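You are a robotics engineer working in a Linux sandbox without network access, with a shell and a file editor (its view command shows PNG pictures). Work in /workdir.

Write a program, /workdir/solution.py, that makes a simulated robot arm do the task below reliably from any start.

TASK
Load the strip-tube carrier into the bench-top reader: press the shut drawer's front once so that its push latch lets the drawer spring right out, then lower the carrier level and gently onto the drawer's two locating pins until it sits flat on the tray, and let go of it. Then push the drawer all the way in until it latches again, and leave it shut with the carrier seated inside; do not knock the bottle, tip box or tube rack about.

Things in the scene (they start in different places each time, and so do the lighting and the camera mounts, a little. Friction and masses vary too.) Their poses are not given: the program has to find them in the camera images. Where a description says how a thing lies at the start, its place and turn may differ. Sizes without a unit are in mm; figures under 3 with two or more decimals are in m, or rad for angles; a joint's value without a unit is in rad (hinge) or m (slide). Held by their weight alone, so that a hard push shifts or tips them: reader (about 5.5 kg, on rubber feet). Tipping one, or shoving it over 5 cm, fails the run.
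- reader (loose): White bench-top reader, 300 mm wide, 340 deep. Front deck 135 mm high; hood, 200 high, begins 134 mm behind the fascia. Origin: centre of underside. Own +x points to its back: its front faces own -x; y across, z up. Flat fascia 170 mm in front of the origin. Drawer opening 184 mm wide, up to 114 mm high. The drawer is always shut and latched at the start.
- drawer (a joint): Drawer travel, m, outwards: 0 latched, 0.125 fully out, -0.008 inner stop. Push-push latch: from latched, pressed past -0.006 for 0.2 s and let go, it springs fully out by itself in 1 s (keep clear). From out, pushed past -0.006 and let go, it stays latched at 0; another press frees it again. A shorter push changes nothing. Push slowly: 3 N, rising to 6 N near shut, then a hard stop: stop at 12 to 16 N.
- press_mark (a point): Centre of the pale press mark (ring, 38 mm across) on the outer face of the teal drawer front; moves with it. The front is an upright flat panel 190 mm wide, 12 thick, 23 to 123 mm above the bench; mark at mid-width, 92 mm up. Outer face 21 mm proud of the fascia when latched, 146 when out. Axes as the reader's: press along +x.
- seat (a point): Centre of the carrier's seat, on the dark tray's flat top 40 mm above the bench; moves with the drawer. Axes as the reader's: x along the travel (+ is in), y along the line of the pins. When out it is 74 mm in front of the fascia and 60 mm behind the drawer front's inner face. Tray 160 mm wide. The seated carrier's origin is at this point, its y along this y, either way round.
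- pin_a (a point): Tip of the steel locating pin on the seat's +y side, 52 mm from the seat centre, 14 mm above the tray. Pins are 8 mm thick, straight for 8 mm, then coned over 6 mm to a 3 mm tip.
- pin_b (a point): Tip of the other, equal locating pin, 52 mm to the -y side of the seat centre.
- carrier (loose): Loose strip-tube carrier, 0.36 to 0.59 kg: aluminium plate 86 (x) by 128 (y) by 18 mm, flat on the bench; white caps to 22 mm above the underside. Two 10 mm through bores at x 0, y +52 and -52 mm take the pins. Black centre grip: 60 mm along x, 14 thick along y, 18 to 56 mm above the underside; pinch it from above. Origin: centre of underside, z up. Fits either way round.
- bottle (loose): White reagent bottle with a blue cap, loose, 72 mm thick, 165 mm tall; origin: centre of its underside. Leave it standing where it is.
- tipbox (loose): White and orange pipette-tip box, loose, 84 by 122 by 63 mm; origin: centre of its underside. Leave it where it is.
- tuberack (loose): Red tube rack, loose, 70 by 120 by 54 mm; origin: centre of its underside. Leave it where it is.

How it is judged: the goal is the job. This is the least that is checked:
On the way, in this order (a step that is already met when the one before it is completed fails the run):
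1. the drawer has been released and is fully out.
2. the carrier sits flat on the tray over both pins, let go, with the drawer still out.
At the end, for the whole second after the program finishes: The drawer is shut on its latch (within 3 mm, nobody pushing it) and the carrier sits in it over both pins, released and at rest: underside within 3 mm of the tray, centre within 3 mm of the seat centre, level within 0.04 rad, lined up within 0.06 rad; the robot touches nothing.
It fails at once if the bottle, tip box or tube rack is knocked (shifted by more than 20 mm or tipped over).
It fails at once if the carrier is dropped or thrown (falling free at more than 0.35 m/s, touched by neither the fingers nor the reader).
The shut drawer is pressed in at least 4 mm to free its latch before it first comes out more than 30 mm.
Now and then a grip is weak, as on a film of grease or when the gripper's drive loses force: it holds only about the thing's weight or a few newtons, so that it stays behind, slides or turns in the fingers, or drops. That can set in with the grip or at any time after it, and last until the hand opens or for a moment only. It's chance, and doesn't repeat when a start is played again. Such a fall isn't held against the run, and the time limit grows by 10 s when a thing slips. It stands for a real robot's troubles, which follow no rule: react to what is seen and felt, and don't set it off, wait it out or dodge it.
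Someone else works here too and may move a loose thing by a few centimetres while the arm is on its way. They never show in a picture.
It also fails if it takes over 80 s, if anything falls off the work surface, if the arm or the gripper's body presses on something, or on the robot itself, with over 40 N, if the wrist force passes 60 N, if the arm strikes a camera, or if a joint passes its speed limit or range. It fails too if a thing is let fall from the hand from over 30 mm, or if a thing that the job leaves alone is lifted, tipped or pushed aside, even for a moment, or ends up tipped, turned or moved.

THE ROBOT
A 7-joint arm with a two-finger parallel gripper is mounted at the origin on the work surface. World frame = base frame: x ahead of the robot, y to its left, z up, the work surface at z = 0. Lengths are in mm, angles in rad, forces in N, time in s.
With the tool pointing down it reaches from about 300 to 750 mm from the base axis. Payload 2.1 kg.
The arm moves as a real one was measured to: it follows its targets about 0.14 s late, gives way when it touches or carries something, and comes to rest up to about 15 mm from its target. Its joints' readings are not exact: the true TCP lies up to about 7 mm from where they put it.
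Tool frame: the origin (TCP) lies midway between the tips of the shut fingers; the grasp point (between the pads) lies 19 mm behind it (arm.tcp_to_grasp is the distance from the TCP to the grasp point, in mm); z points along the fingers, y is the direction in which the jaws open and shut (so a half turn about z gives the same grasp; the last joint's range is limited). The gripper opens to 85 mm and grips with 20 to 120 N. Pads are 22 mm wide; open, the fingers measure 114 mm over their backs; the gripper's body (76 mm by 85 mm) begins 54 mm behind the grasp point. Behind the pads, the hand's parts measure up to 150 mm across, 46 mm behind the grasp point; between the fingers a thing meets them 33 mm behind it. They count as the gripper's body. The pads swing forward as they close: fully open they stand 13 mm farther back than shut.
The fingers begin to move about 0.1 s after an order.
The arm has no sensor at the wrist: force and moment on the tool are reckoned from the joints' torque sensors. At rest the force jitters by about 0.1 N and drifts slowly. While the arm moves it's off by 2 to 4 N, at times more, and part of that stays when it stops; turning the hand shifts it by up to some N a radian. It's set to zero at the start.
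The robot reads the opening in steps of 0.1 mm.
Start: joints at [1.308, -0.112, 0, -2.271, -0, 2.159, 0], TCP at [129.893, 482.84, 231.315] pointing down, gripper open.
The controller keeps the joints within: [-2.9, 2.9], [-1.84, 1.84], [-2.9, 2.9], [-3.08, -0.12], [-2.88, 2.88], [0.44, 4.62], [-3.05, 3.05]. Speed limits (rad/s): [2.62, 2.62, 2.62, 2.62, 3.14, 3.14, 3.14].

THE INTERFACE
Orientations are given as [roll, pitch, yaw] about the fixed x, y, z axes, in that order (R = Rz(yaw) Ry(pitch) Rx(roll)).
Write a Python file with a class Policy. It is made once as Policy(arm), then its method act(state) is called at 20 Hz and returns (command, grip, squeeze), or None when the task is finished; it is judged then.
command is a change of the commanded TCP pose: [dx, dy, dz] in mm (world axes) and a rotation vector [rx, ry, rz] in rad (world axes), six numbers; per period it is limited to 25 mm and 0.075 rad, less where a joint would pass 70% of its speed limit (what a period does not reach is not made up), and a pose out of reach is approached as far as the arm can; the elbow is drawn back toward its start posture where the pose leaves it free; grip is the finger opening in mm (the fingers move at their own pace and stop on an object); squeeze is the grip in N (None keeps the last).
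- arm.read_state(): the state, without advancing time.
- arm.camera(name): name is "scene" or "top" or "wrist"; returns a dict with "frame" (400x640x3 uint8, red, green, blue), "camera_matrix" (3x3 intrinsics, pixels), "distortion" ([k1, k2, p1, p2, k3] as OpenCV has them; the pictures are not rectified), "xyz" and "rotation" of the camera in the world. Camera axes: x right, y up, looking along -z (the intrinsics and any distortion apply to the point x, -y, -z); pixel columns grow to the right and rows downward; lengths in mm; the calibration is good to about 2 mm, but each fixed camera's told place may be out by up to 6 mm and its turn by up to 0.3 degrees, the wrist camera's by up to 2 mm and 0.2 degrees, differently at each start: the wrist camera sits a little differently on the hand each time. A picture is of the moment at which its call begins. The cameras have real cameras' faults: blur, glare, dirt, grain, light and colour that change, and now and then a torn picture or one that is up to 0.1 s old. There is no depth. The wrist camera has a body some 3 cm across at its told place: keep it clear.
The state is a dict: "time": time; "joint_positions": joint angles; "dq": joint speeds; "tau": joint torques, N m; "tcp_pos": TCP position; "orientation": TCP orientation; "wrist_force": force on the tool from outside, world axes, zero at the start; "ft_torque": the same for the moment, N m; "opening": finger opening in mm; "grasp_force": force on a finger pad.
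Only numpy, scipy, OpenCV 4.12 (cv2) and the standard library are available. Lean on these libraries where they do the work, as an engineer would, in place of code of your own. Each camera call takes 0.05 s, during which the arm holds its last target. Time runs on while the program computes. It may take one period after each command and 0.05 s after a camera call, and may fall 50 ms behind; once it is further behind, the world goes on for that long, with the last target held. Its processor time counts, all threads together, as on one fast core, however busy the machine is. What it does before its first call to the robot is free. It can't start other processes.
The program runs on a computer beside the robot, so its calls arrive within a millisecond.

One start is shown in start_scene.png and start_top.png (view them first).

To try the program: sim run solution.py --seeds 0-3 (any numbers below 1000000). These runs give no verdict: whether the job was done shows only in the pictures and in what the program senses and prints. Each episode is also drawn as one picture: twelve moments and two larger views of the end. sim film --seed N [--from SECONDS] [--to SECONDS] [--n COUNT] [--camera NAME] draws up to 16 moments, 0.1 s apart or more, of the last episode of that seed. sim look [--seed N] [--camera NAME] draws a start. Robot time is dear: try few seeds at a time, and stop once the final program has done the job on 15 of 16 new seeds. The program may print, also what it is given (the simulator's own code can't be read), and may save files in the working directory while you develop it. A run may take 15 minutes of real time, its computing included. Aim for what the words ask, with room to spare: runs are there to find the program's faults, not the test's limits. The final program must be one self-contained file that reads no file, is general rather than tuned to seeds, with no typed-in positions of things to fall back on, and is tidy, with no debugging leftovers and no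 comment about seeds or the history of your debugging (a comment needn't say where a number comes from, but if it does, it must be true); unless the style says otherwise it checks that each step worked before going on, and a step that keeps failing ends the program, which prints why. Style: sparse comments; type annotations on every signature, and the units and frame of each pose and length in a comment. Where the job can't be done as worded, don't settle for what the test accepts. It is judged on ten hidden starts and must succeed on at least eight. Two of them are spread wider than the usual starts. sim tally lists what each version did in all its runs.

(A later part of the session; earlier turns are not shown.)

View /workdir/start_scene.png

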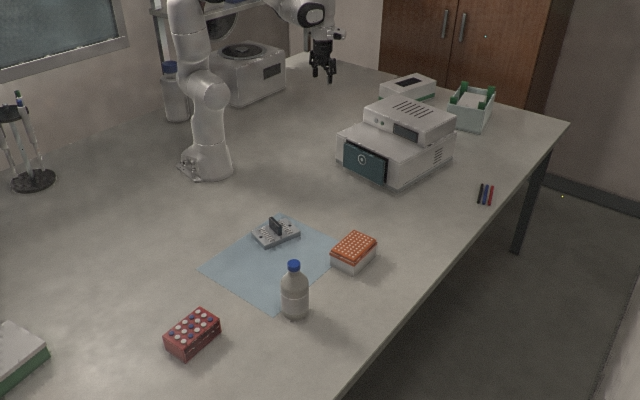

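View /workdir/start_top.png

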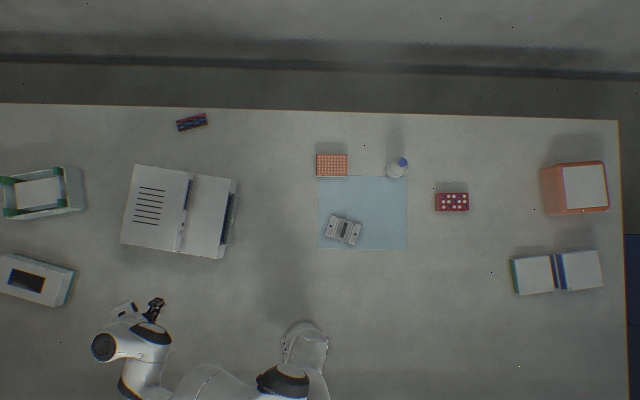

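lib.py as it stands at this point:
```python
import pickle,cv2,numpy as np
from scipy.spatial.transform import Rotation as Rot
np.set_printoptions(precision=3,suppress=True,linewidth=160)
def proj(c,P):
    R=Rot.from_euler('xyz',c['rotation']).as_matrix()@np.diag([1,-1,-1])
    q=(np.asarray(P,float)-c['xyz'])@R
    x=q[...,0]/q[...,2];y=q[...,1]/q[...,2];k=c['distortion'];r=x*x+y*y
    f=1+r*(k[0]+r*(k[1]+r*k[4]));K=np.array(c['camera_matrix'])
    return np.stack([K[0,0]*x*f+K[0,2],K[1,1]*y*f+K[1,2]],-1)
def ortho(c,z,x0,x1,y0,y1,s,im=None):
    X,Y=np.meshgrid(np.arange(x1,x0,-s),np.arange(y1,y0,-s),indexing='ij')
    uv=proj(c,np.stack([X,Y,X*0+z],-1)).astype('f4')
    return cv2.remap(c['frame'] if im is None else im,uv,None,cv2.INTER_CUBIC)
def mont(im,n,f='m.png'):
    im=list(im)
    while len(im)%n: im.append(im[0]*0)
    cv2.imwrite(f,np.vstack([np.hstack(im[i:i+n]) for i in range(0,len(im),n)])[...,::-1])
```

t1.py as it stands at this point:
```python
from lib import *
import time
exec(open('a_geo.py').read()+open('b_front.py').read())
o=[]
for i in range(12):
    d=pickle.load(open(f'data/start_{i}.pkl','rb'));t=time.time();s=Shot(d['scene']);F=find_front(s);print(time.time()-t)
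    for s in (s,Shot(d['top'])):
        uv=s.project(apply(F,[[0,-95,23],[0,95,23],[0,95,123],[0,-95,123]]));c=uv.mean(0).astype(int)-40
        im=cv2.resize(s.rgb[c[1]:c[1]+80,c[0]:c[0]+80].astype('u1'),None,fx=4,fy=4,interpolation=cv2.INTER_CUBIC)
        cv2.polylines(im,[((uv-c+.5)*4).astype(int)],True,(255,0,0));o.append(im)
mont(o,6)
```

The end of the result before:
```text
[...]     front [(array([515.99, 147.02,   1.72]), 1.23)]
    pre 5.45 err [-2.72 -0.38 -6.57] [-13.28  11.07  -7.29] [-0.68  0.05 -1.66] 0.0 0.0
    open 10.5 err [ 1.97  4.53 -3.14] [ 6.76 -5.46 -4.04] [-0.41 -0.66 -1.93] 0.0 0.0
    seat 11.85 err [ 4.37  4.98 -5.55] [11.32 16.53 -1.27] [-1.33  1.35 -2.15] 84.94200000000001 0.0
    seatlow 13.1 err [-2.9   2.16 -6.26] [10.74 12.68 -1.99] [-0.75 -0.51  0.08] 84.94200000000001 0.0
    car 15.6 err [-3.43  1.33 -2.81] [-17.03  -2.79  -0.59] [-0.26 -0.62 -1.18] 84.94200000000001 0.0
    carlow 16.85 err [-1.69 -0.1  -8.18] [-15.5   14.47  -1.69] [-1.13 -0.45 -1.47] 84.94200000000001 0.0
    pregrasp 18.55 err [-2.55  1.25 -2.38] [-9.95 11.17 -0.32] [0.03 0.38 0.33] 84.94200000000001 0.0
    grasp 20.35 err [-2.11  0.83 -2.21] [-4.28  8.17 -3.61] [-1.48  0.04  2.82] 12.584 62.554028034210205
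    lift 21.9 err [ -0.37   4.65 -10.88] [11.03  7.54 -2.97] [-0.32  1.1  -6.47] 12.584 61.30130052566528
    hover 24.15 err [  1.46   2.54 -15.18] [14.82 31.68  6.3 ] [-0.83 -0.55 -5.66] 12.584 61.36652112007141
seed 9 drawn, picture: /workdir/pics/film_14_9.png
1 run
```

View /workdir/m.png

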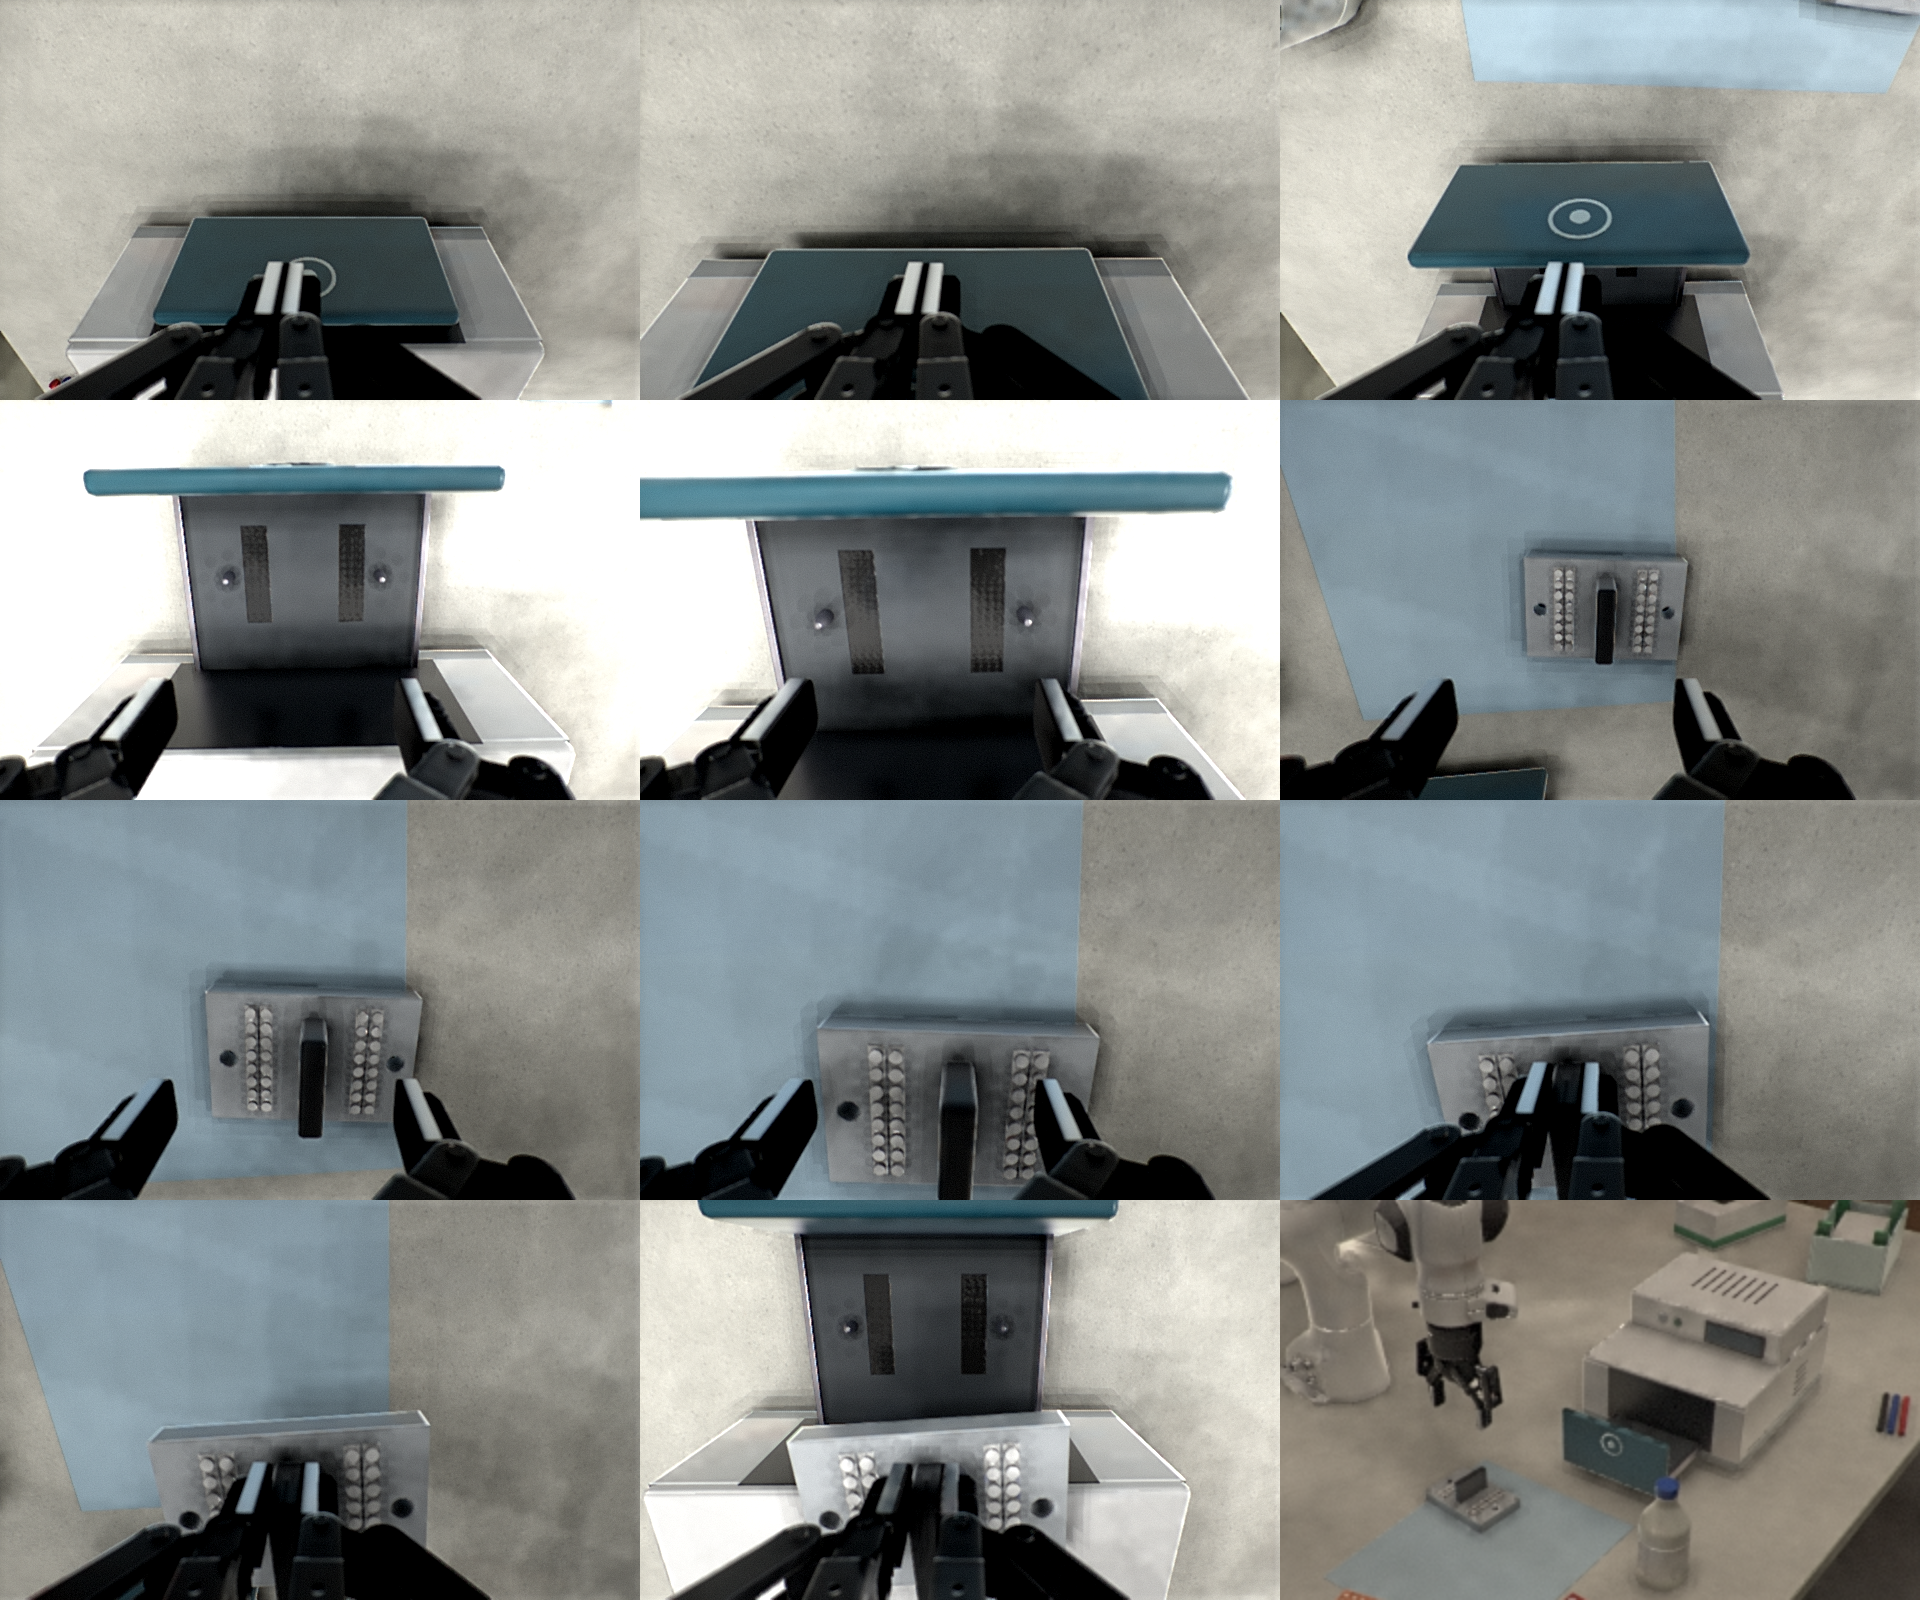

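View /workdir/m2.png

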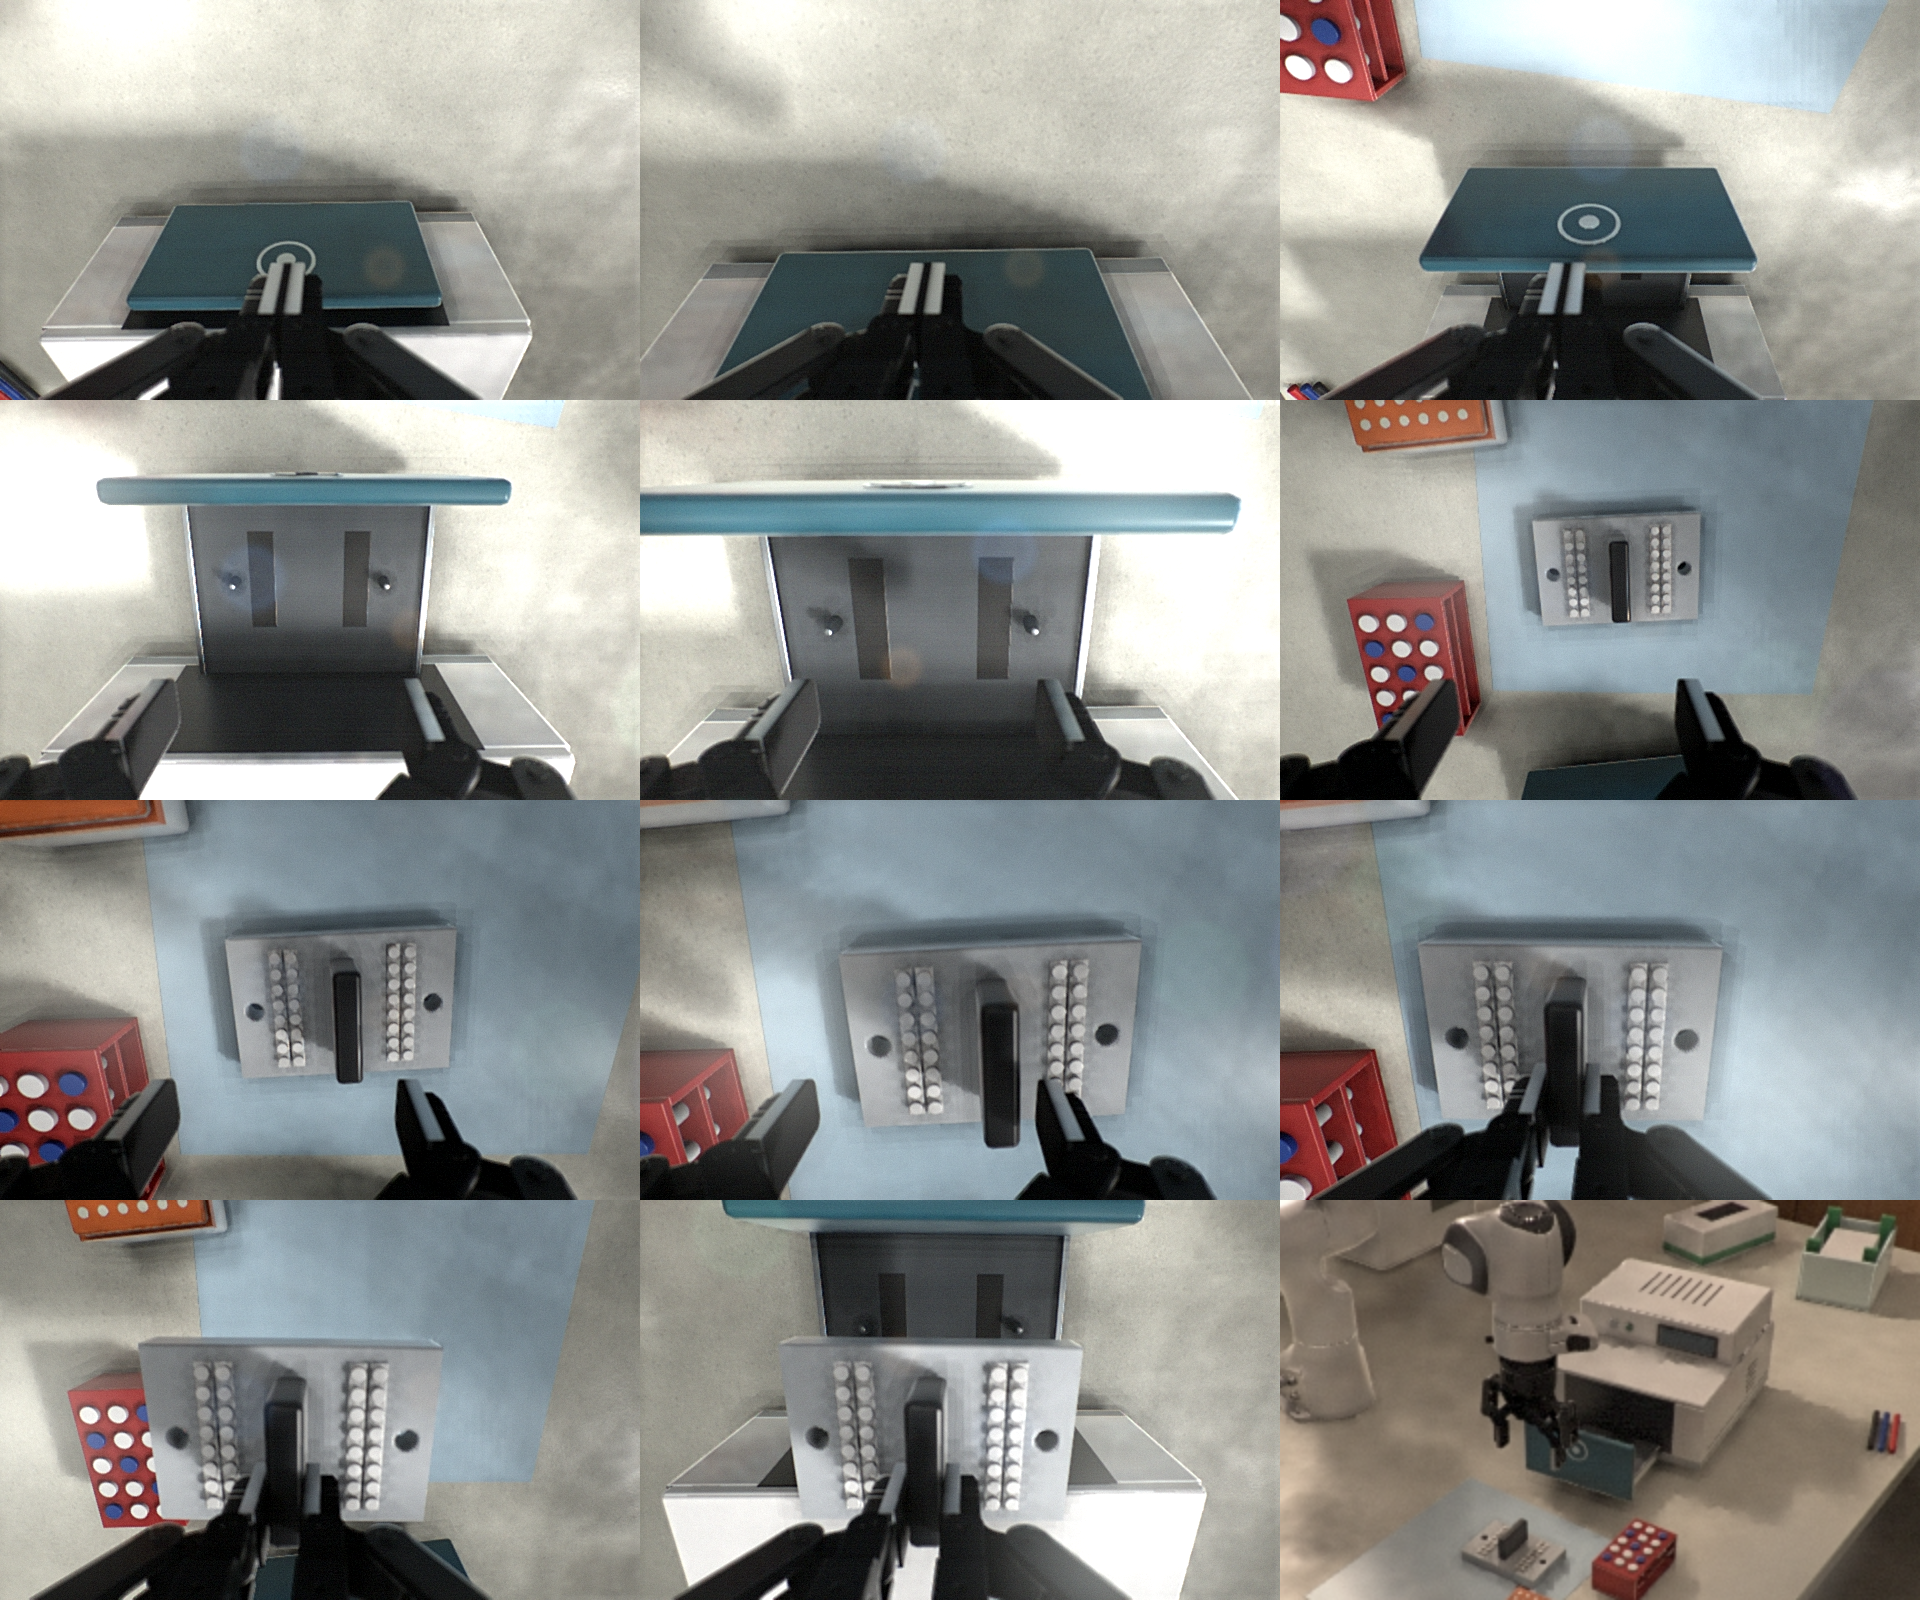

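```bash
cd /workdir; cat > t2.py <<'E'
from lib import *
exec(open('a_geo.py').read()+open('b_front.py').read())
o=[]
def orth(s,T,z,r=80,k=4):
    g=grid(np.arange(-60,60,1/k),np.arange(-r,r,1/k),z).reshape(120*k,2*r*k,3)
    im=s.sample(s.rgb,apply(T,g)); im=np.clip(im*230/np.percentile(im,97),0,255).astype('u1');im[::40,::4]=(255,0,0);im[::4,::40]=(255,0,0);return im
def two(s,px,z):
    a,b=s.on_plane(px,z);print(np.linalg.norm(a-b),(a+b)/2);d=b-a
    return pose(*(a+b)[:2]/2,0,np.arctan2(-d[0],d[1]))
for i,b,p in((3,[(228,258),(395,263)],[(178.5,224),(388,222)]),(9,[(255,211),(433,202)],[(189,232),(395,231)])):
    L,S=pickle.load(open(f'data/p1_{i}.pkl','rb'))
    s=Shot(S['carlow']['wrist']);T=two(s,b,18);o+=[orth(s,T,22),orth(s,T,18)]
    s=Shot(S['seatlow']['wrist']);T=two(s,p,54);o+=[orth(s,T,40)];print(np.linalg.inv(S['F'])@T)
mont(o,3)
F=S['F'];Fi=np.linalg.inv(F)
for k,(t,st,T) in enumerate(L):
    if t in('press','back') and k%2==0: print(t,round(st['time'],2),apply(Fi,T[:3,3]).round(1),apply(Fi,st['tcp_pos']).round(1),(st['wrist_force']@F[:3,:3]).round(1))
    if t in('creep','grasp','lift') and k%3==0: print(t,round(st['time'],2),T[:3,3].round(1),st['tcp_pos'].round(1),(Rot.from_euler('xyz',st['orientation'])*Rot.from_matrix(T[:3,:3]).inv()).as_rotvec().round(3),st['wrist_force'].round(1),round(st['opening'],1),round(st['grasp_force']))
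E
python3 t2.py
```

View /workdir/m.png

View /workdir/pics/film_13_3.png

```text
105.45962011922933 [ 423.855 -138.839   18.   ]
106.00076402221748 [578.531  86.495  54.   ]
[[  1.     -0.001   0.    -60.68 ]
 [  0.001   1.      0.     -3.149]
 [  0.      0.      1.      0.   ]
 [  0.      0.      0.      1.   ]]
106.0570347086651 [ 547.719 -155.654   18.   ]
105.38395718358085 [523.16   91.902  54.   ]
[[  1.      0.002   0.    -55.568]
 [ -0.002   1.      0.      1.372]
 [  0.      0.      1.      0.   ]
 [  0.      0.      0.      1.   ]]
press 5.45 [-40.   0.  95.] [-40.    2.7  88.4] [ 0.2  0.7 -1.7]
press 5.75 [-38.   0.  95.] [-38.9   2.6  88.2] [-0.4  0.5 -1.7]
press 5.85 [-36.  -0.  95.] [-37.8   2.3  88. ] [-0.6  1.4 -1.9]
press 5.95 [-34.   0.  95.] [-35.9   2.   87.8] [-0.4  1.1 -2.1]
press 6.05 [-32.   0.  95.] [-33.7   1.5  87.6] [ 0.1  1.  -1.3]
press 6.15 [-30.   0.  95.] [-31.3   1.1  87.5] [-0.5  1.  -1.1]
press 6.25 [-28.   0.  95.] [-29.1   0.7  87.4] [-1.4 -0.3 -1.9]
press 6.35 [-26.   0.  95.] [-27.2   0.5  87.2] [-2.   0.8 -2.1]
press 6.45 [-24.   0.  95.] [-25.3   0.2  87.1] [-1.5  0.  -2.3]
press 6.55 [-22.  -0.  95.] [-23.4   0.1  86.9] [-1.3 -0.2 -1.6]
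press 6.65 [-20.   0.  95.] [-21.3  -0.1  86.8] [-0.8 -0.3 -1.2]
press 6.75 [-18.   0.  95.] [-19.2  -0.3  86.7] [-1.   0.  -2.1]
press 6.85 [-16.   0.  95.] [-17.2  -0.5  86.7] [-1.1  0.8 -1.4]
press 6.95 [-14.   0.  95.] [-15.1  -0.7  86.6] [-1.7  0.6 -1.4]
press 7.05 [-12.   0.  95.] [-13.4  -0.9  86.6] [-3.5  2.3 -0.8]
press 7.15 [-10.   0.  95.] [-13.4  -0.9  86.6] [-3.4  1.9 -1.3]
press 7.25 [-8.  0. 95.] [-13.2  -0.9  86.6] [-4.1  2.3 -0.9]
press 7.35 [-6.  0. 95.] [-13.2  -0.9  86.6] [-5.   2.5 -0.7]
press 7.45 [-4.  0. 95.] [-13.   -0.9  86.6] [-5.7  2.8 -0.6]
press 7.55 [-2.  0. 95.] [-12.7  -1.   86.7] [-5.9  3.  -0.3]
press 7.65 [ 0.  0. 95.] [-11.7  -0.9  86.6] [-6.4  2.9 -0.4]
press 7.75 [ 2.  0. 95.] [-9.9 -1.  86.6] [-5.7  2.1  0.1]
press 7.85 [ 4.  0. 95.] [-7.6 -1.1 86.7] [-6.1  2.5 -1.1]
press 7.95 [ 6.  0. 95.] [-5.3 -1.1 86.7] [-5.4  2.1 -1.5]
press 8.05 [ 8.  0. 95.] [-4.8 -1.1 86.7] [-7.8  3.4 -0.5]
press 8.15 [10.  0. 95.] [-4.8 -1.1 86.7] [-8.3  3.8 -0.1]
press 8.25 [12.  0. 95.] [-4.7 -1.1 86.7] [-9.1  4.3  0.1]
press 8.35 [14.  0. 95.] [-4.6 -1.1 86.7] [-10.1   5.    0.2]
press 8.45 [16.  0. 95.] [-4.6 -1.1 86.7] [-10.8   4.9   0.1]
press 8.55 [18.  0. 95.] [-4.6 -1.1 86.8] [-11.7   5.3   0.3]
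press 8.65 [19.  0. 95.] [-4.5 -1.1 86.7] [-12.    5.5   0.5]
press 8.75 [19.  0. 95.] [-4.5 -1.1 86.8] [-12.3   5.1   0.7]
press 8.85 [19.  0. 95.] [-4.6 -1.  86.7] [-12.1   5.    0.6]
press 8.95 [19.  0. 95.] [-4.5 -1.1 86.8] [-12.1   5.    0.6]
press 9.05 [19.  0. 95.] [-4.5 -1.1 86.8] [-12.2   4.9   0.4]
back 9.15 [16.7  0.  96. ] [-4.6 -1.1 86.8] [-12.2   4.9   0.6]
back 9.25 [  0.4   0.  102.8] [-4.7 -1.1 86.8] [-10.1   4.5  -0.7]
back 9.35 [-27.4   0.  114.4] [-5.4 -1.1 87.1] [-2.1  2.4 -5.6]
back 9.45 [-61.6   0.  128.8] [-11.3  -1.1  89.3] [ 1.3  0.3 -4.1]
back 9.55 [-97.    0.  143.6] [-29.   -1.6  98.3] [ 2.8  0.2 -3.3]
back 9.65 [-128.6    0.   156.8] [-59.3  -3.1 114.8] [ 2.8  0.4 -2.1]
back 9.75 [-151.3    0.   166.4] [-96.7  -3.8 134. ] [ 2.   0.2 -0.4]
back 9.85 [-160.    0.  170.] [-131.7   -2.9  151.2] [ 0.2 -0.9 -0.9]
grasp 18.85 [ 578.7 -146.9   42.2] [ 576.2 -145.5   39.8] [-0.009  0.011 -0.001] [0.  0.4 0.1] 84.9 0
grasp 19.0 [ 578.7 -146.9   42.2] [ 576.  -145.4   39.7] [-0.008  0.011 -0.001] [-1.5  0.4  1.7] 65.8 1
grasp 19.15 [ 578.7 -146.9   42.2] [ 575.9 -146.    39.7] [-0.008  0.011 -0.002] [-1.8  0.1  2.2] 43.4 1
grasp 19.3 [ 578.7 -146.9   42.2] [ 575.9 -146.2   39.8] [-0.007  0.011 -0.003] [-1.   0.2  1.6] 19.7 1
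grasp 19.45 [ 578.7 -146.9   42.2] [ 576.6 -146.1   40. ] [-0.007  0.009 -0.002] [-0.3  0.  -1.5] 12.6 62
grasp 19.6 [ 578.7 -146.9   42.2] [ 576.6 -146.1   40. ] [-0.006  0.009 -0.003] [-0.7 -0.  -0.1] 12.6 62
grasp 19.75 [ 578.7 -146.9   42.2] [ 576.6 -146.1   40. ] [-0.006  0.008 -0.003] [-1.1  0.   0.9] 12.6 62
grasp 19.9 [ 578.7 -146.9   42.2] [ 576.6 -146.1   40. ] [-0.006  0.008 -0.003] [-1.3 -0.   1.5] 12.6 62
grasp 20.05 [ 578.7 -146.9   42.2] [ 576.6 -146.    40. ] [-0.005  0.008 -0.003] [-1.4  0.1  1.9] 12.6 62
grasp 20.2 [ 578.7 -146.9   42.2] [ 576.5 -146.1   39.9] [-0.005  0.008 -0.003] [-1.5  0.1  2.4] 12.6 63
lift 20.35 [ 578.7 -146.9   44.1] [ 576.6 -146.1   40. ] [-0.004  0.008 -0.004] [-1.5  0.   2.8] 12.6 63
lift 20.7 [ 578.4 -146.9   68.1] [ 576.7 -146.    40.1] [-0.004  0.008 -0.004] [ 0.  -0.1 -3.4] 12.6 62
lift 20.85 [ 577.9 -146.9  108.7] [ 576.6 -145.2   44. ] [-0.002  0.011 -0.003] [-0.1  0.  -8.7] 12.6 61
lift 21.0 [ 577.4 -147.   151.7] [ 577.8 -143.9   69.1] [ 0.003  0.019 -0.002] [ -0.2  -0.  -11.2] 12.6 61
lift 21.15 [ 577.1 -147.   182.8] [ 580.8 -143.8  115.8] [ 0.007  0.016 -0.002] [-0.1  0.7 -9.2] 12.6 61
lift 21.3 [ 577. -147.  190.] [ 580.8 -143.6  161. ] [ 0.008  0.007 -0.003] [ 0.3 -0.5 -5.7] 12.6 61
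lift 21.45 [ 577. -147.  190.] [ 578.8 -143.1  182.4] [ 0.009 -0.    -0.003] [-0.3  0.6 -5.2] 12.6 61
lift 21.6 [ 577. -147.  190.] [ 577.8 -142.9  182.4] [ 0.009  0.002 -0.003] [ 0.1  0.8 -6.7] 12.6 61
lift 21.75 [ 577. -147.  190.] [ 576.8 -142.5  179.9] [ 0.011  0.006 -0.003] [-0.6  0.8 -6.4] 12.6 61
creep 24.4 [519.3 132.2 190. ] [519.8 134.7 174.9] [0.014 0.031 0.006] [-0.7 -0.3 -5.8] 12.6 61
creep 24.55 [520.8 132.2 190. ] [519.8 134.7 174.9] [0.014 0.031 0.006] [-0.8 -0.1 -5.6] 12.6 61
creep 24.7 [522.3 132.2 190. ] [519.8 134.7 174.8] [0.013 0.031 0.007] [-1.1  0.  -4.8] 12.6 61
creep 24.85 [523.8 132.2 190. ] [519.9 134.7 174.8] [0.013 0.031 0.007] [-1.4  0.2 -4.4] 12.6 61
creep 25.0 [525.3 132.2 190. ] [519.9 134.7 174.8] [0.012 0.031 0.007] [-1.9  0.3 -4.1] 12.6 61
creep 25.15 [526.8 132.2 190. ] [519.9 134.6 174.8] [0.012 0.031 0.007] [-2.2  0.6 -3.8] 12.6 61
creep 25.3 [528.3 132.2 190. ] [520.3 134.5 174.9] [0.011 0.029 0.007] [-1.2  0.6 -5.5] 12.6 61
creep 25.45 [529.8 132.2 190. ] [521.3 133.1 175.1] [0.011 0.027 0.004] [-0.9  0.  -6.4] 12.6 61
creep 25.6 [529.3 132.2 190. ] [522.  131.9 175.3] [0.011 0.026 0.002] [-1.1  0.2 -6.5] 12.6 61
creep 25.75 [527.8 132.2 190. ] [522.2 131.7 175.5] [0.011 0.026 0.001] [-0.9  0.3 -6.5] 12.6 61
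creep 25.9 [526.3 132.2 190. ] [522.1 132.2 175.5] [0.01  0.026 0.002] [-1.2 -0.2 -7.1] 12.6 61
creep 26.05 [524.8 132.2 190. ] [522.  132.7 175.4] [0.01  0.026 0.003] [-1.2 -0.3 -6.8] 12.6 61
creep 26.2 [523.3 132.2 190. ] [521.9 132.9 175.4] [0.01  0.026 0.004] [-1.2 -0.1 -6.6] 12.6 61
creep 26.35 [521.8 132.2 190. ] [521.8 133.1 175.4] [0.009 0.026 0.004] [-1.1 -0.  -6.5] 12.6 61
creep 26.5 [520.3 132.2 190. ] [521.8 133.4 175.4] [0.009 0.026 0.005] [-0.8  0.2 -6.7] 12.6 61
creep 26.65 [518.8 132.2 190. ] [521.7 133.6 175.4] [0.009 0.026 0.005] [-0.9 -0.1 -6.8] 12.6 61
creep 26.8 [518.3 133.2 190. ] [521.3 133.9 175.1] [0.008 0.026 0.006] [-1.   0.1 -6.2] 12.6 61
creep 26.95 [518.3 134.7 190. ] [521.1 134.1 174.9] [0.008 0.026 0.007] [-1.  -0.2 -5.6] 12.6 61
creep 27.1 [518.3 136.2 190. ] [520.9 134.7 174.9] [0.008 0.026 0.008] [-1.  -0.4 -4.6] 12.6 61
creep 27.25 [518.3 137.7 190. ] [520.7 135.8 175. ] [0.008 0.026 0.01 ] [-1.6 -0.9 -4.7] 12.6 61
creep 27.4 [518.3 139.2 190. ] [520.3 137.1 175.1] [0.007 0.026 0.01 ] [-0.6 -0.9 -4.4] 12.6 61
creep 27.55 [518.3 140.7 190. ] [520.  138.4 175. ] [0.007 0.026 0.01 ] [-0.3 -0.9 -4.7] 12.6 61
creep 27.7 [518.3 142.2 190. ] [519.6 139.6 175. ] [0.007 0.026 0.01 ] [ 0.5 -1.2 -4.7] 12.6 61
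creep 27.85 [518.3 143.7 190. ] [519.3 140.8 175. ] [0.007 0.026 0.01 ] [ 0.8 -1.6 -5.6] 12.6 61
creep 28.0 [518.3 143.2 190. ] [519.  142.1 175.1] [0.007 0.026 0.01 ] [-0.  -2.  -5.1] 12.6 62
creep 28.15 [518.3 141.7 190. ] [518.9 142.5 175.1] [0.006 0.026 0.01 ] [-0.5 -1.1 -5.7] 12.6 61
creep 28.3 [518.3 140.2 190. ] [518.9 142.4 175.1] [0.006 0.026 0.01 ] [-0.6 -0.4 -5.6] 12.6 61
creep 28.45 [518.3 138.7 190. ] [519.  142.2 175.1] [0.006 0.026 0.01 ] [-0.7  0.1 -5.3] 12.6 61
creep 28.6 [518.3 137.2 190. ] [519.2 141.6 175.1] [0.006 0.026 0.008] [-0.7  0.9 -6.1] 12.6 61
creep 28.75 [518.3 135.7 190. ] [519.6 140.1 175.1] [0.006 0.026 0.006] [-1.2  0.9 -6.1] 12.6 61
creep 28.9 [518.3 134.2 190. ] [520.  138.5 175.1] [0.005 0.026 0.002] [-1.   1.6 -6.6] 12.6 61
creep 29.05 [518.3 132.7 190. ] [520.4 136.9 175. ] [ 0.005  0.026 -0.001] [-0.7  1.9 -7.3] 12.6 61
creep 29.2 [518.3 132.2 191. ] [520.8 135.4 175.1] [ 0.005  0.025 -0.003] [-0.3  2.  -7. ] 12.6 61
creep 29.35 [518.3 132.2 192.5] [521.  134.4 175.1] [ 0.005  0.025 -0.005] [-0.5  2.  -6.6] 12.6 61
creep 29.5 [518.3 132.2 194. ] [521.2 134.  175.4] [ 0.005  0.025 -0.006] [-0.9  1.8 -6.9] 12.6 61
creep 29.65 [518.3 132.2 195.5] [521.5 134.1 176.3] [ 0.005  0.023 -0.006] [-0.2  0.5 -6.5] 12.6 61
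creep 29.8 [518.3 132.2 197. ] [521.9 134.2 177.7] [ 0.006  0.021 -0.006] [-0.9  0.9 -7.1] 12.6 61
creep 29.95 [518.3 132.2 198.5] [522.3 134.4 179.2] [ 0.006  0.018 -0.006] [-1.2  0.3 -7.2] 12.6 61
creep 30.1 [518.3 132.2 200. ] [522.2 134.3 180.4] [ 0.006  0.017 -0.006] [-0.6  0.7 -7.4] 12.6 61
creep 30.25 [518.3 132.2 201.5] [521.9 134.1 181.7] [ 0.006  0.017 -0.006] [-0.4  1.2 -7.3] 12.6 61
creep 30.4 [518.3 132.2 201. ] [521.5 134.1 183.1] [ 0.006  0.017 -0.006] [-0.4  1.2 -7.6] 12.6 61
creep 30.55 [518.3 132.2 199.5] [521.5 134.  183.8] [ 0.006  0.016 -0.006] [-0.5  0.9 -7.5] 12.6 61
creep 30.7 [518.3 132.2 198. ] [521.4 134.  183.8] [ 0.006  0.016 -0.006] [-0.5  0.9 -7.2] 12.6 61
creep 30.85 [518.3 132.2 196.5] [521.3 134.  183.6] [ 0.006  0.017 -0.006] [-0.2  1.1 -7.1] 12.6 61
creep 31.0 [518.3 132.2 195. ] [520.6 133.8 182.9] [ 0.005  0.018 -0.006] [ 0.   1.7 -7.1] 12.6 61
creep 31.15 [518.3 132.2 193.5] [519.7 133.5 182. ] [ 0.005  0.02  -0.006] [-0.2  1.1 -6.1] 12.6 61
creep 31.3 [518.3 132.2 192. ] [518.7 133.2 181. ] [ 0.004  0.022 -0.006] [-0.2  1.7 -6.1] 12.6 61
creep 31.45 [518.3 132.2 190.5] [517.7 133.  180.1] [ 0.004  0.024 -0.006] [-1.2  1.4 -4.9] 12.6 61
```

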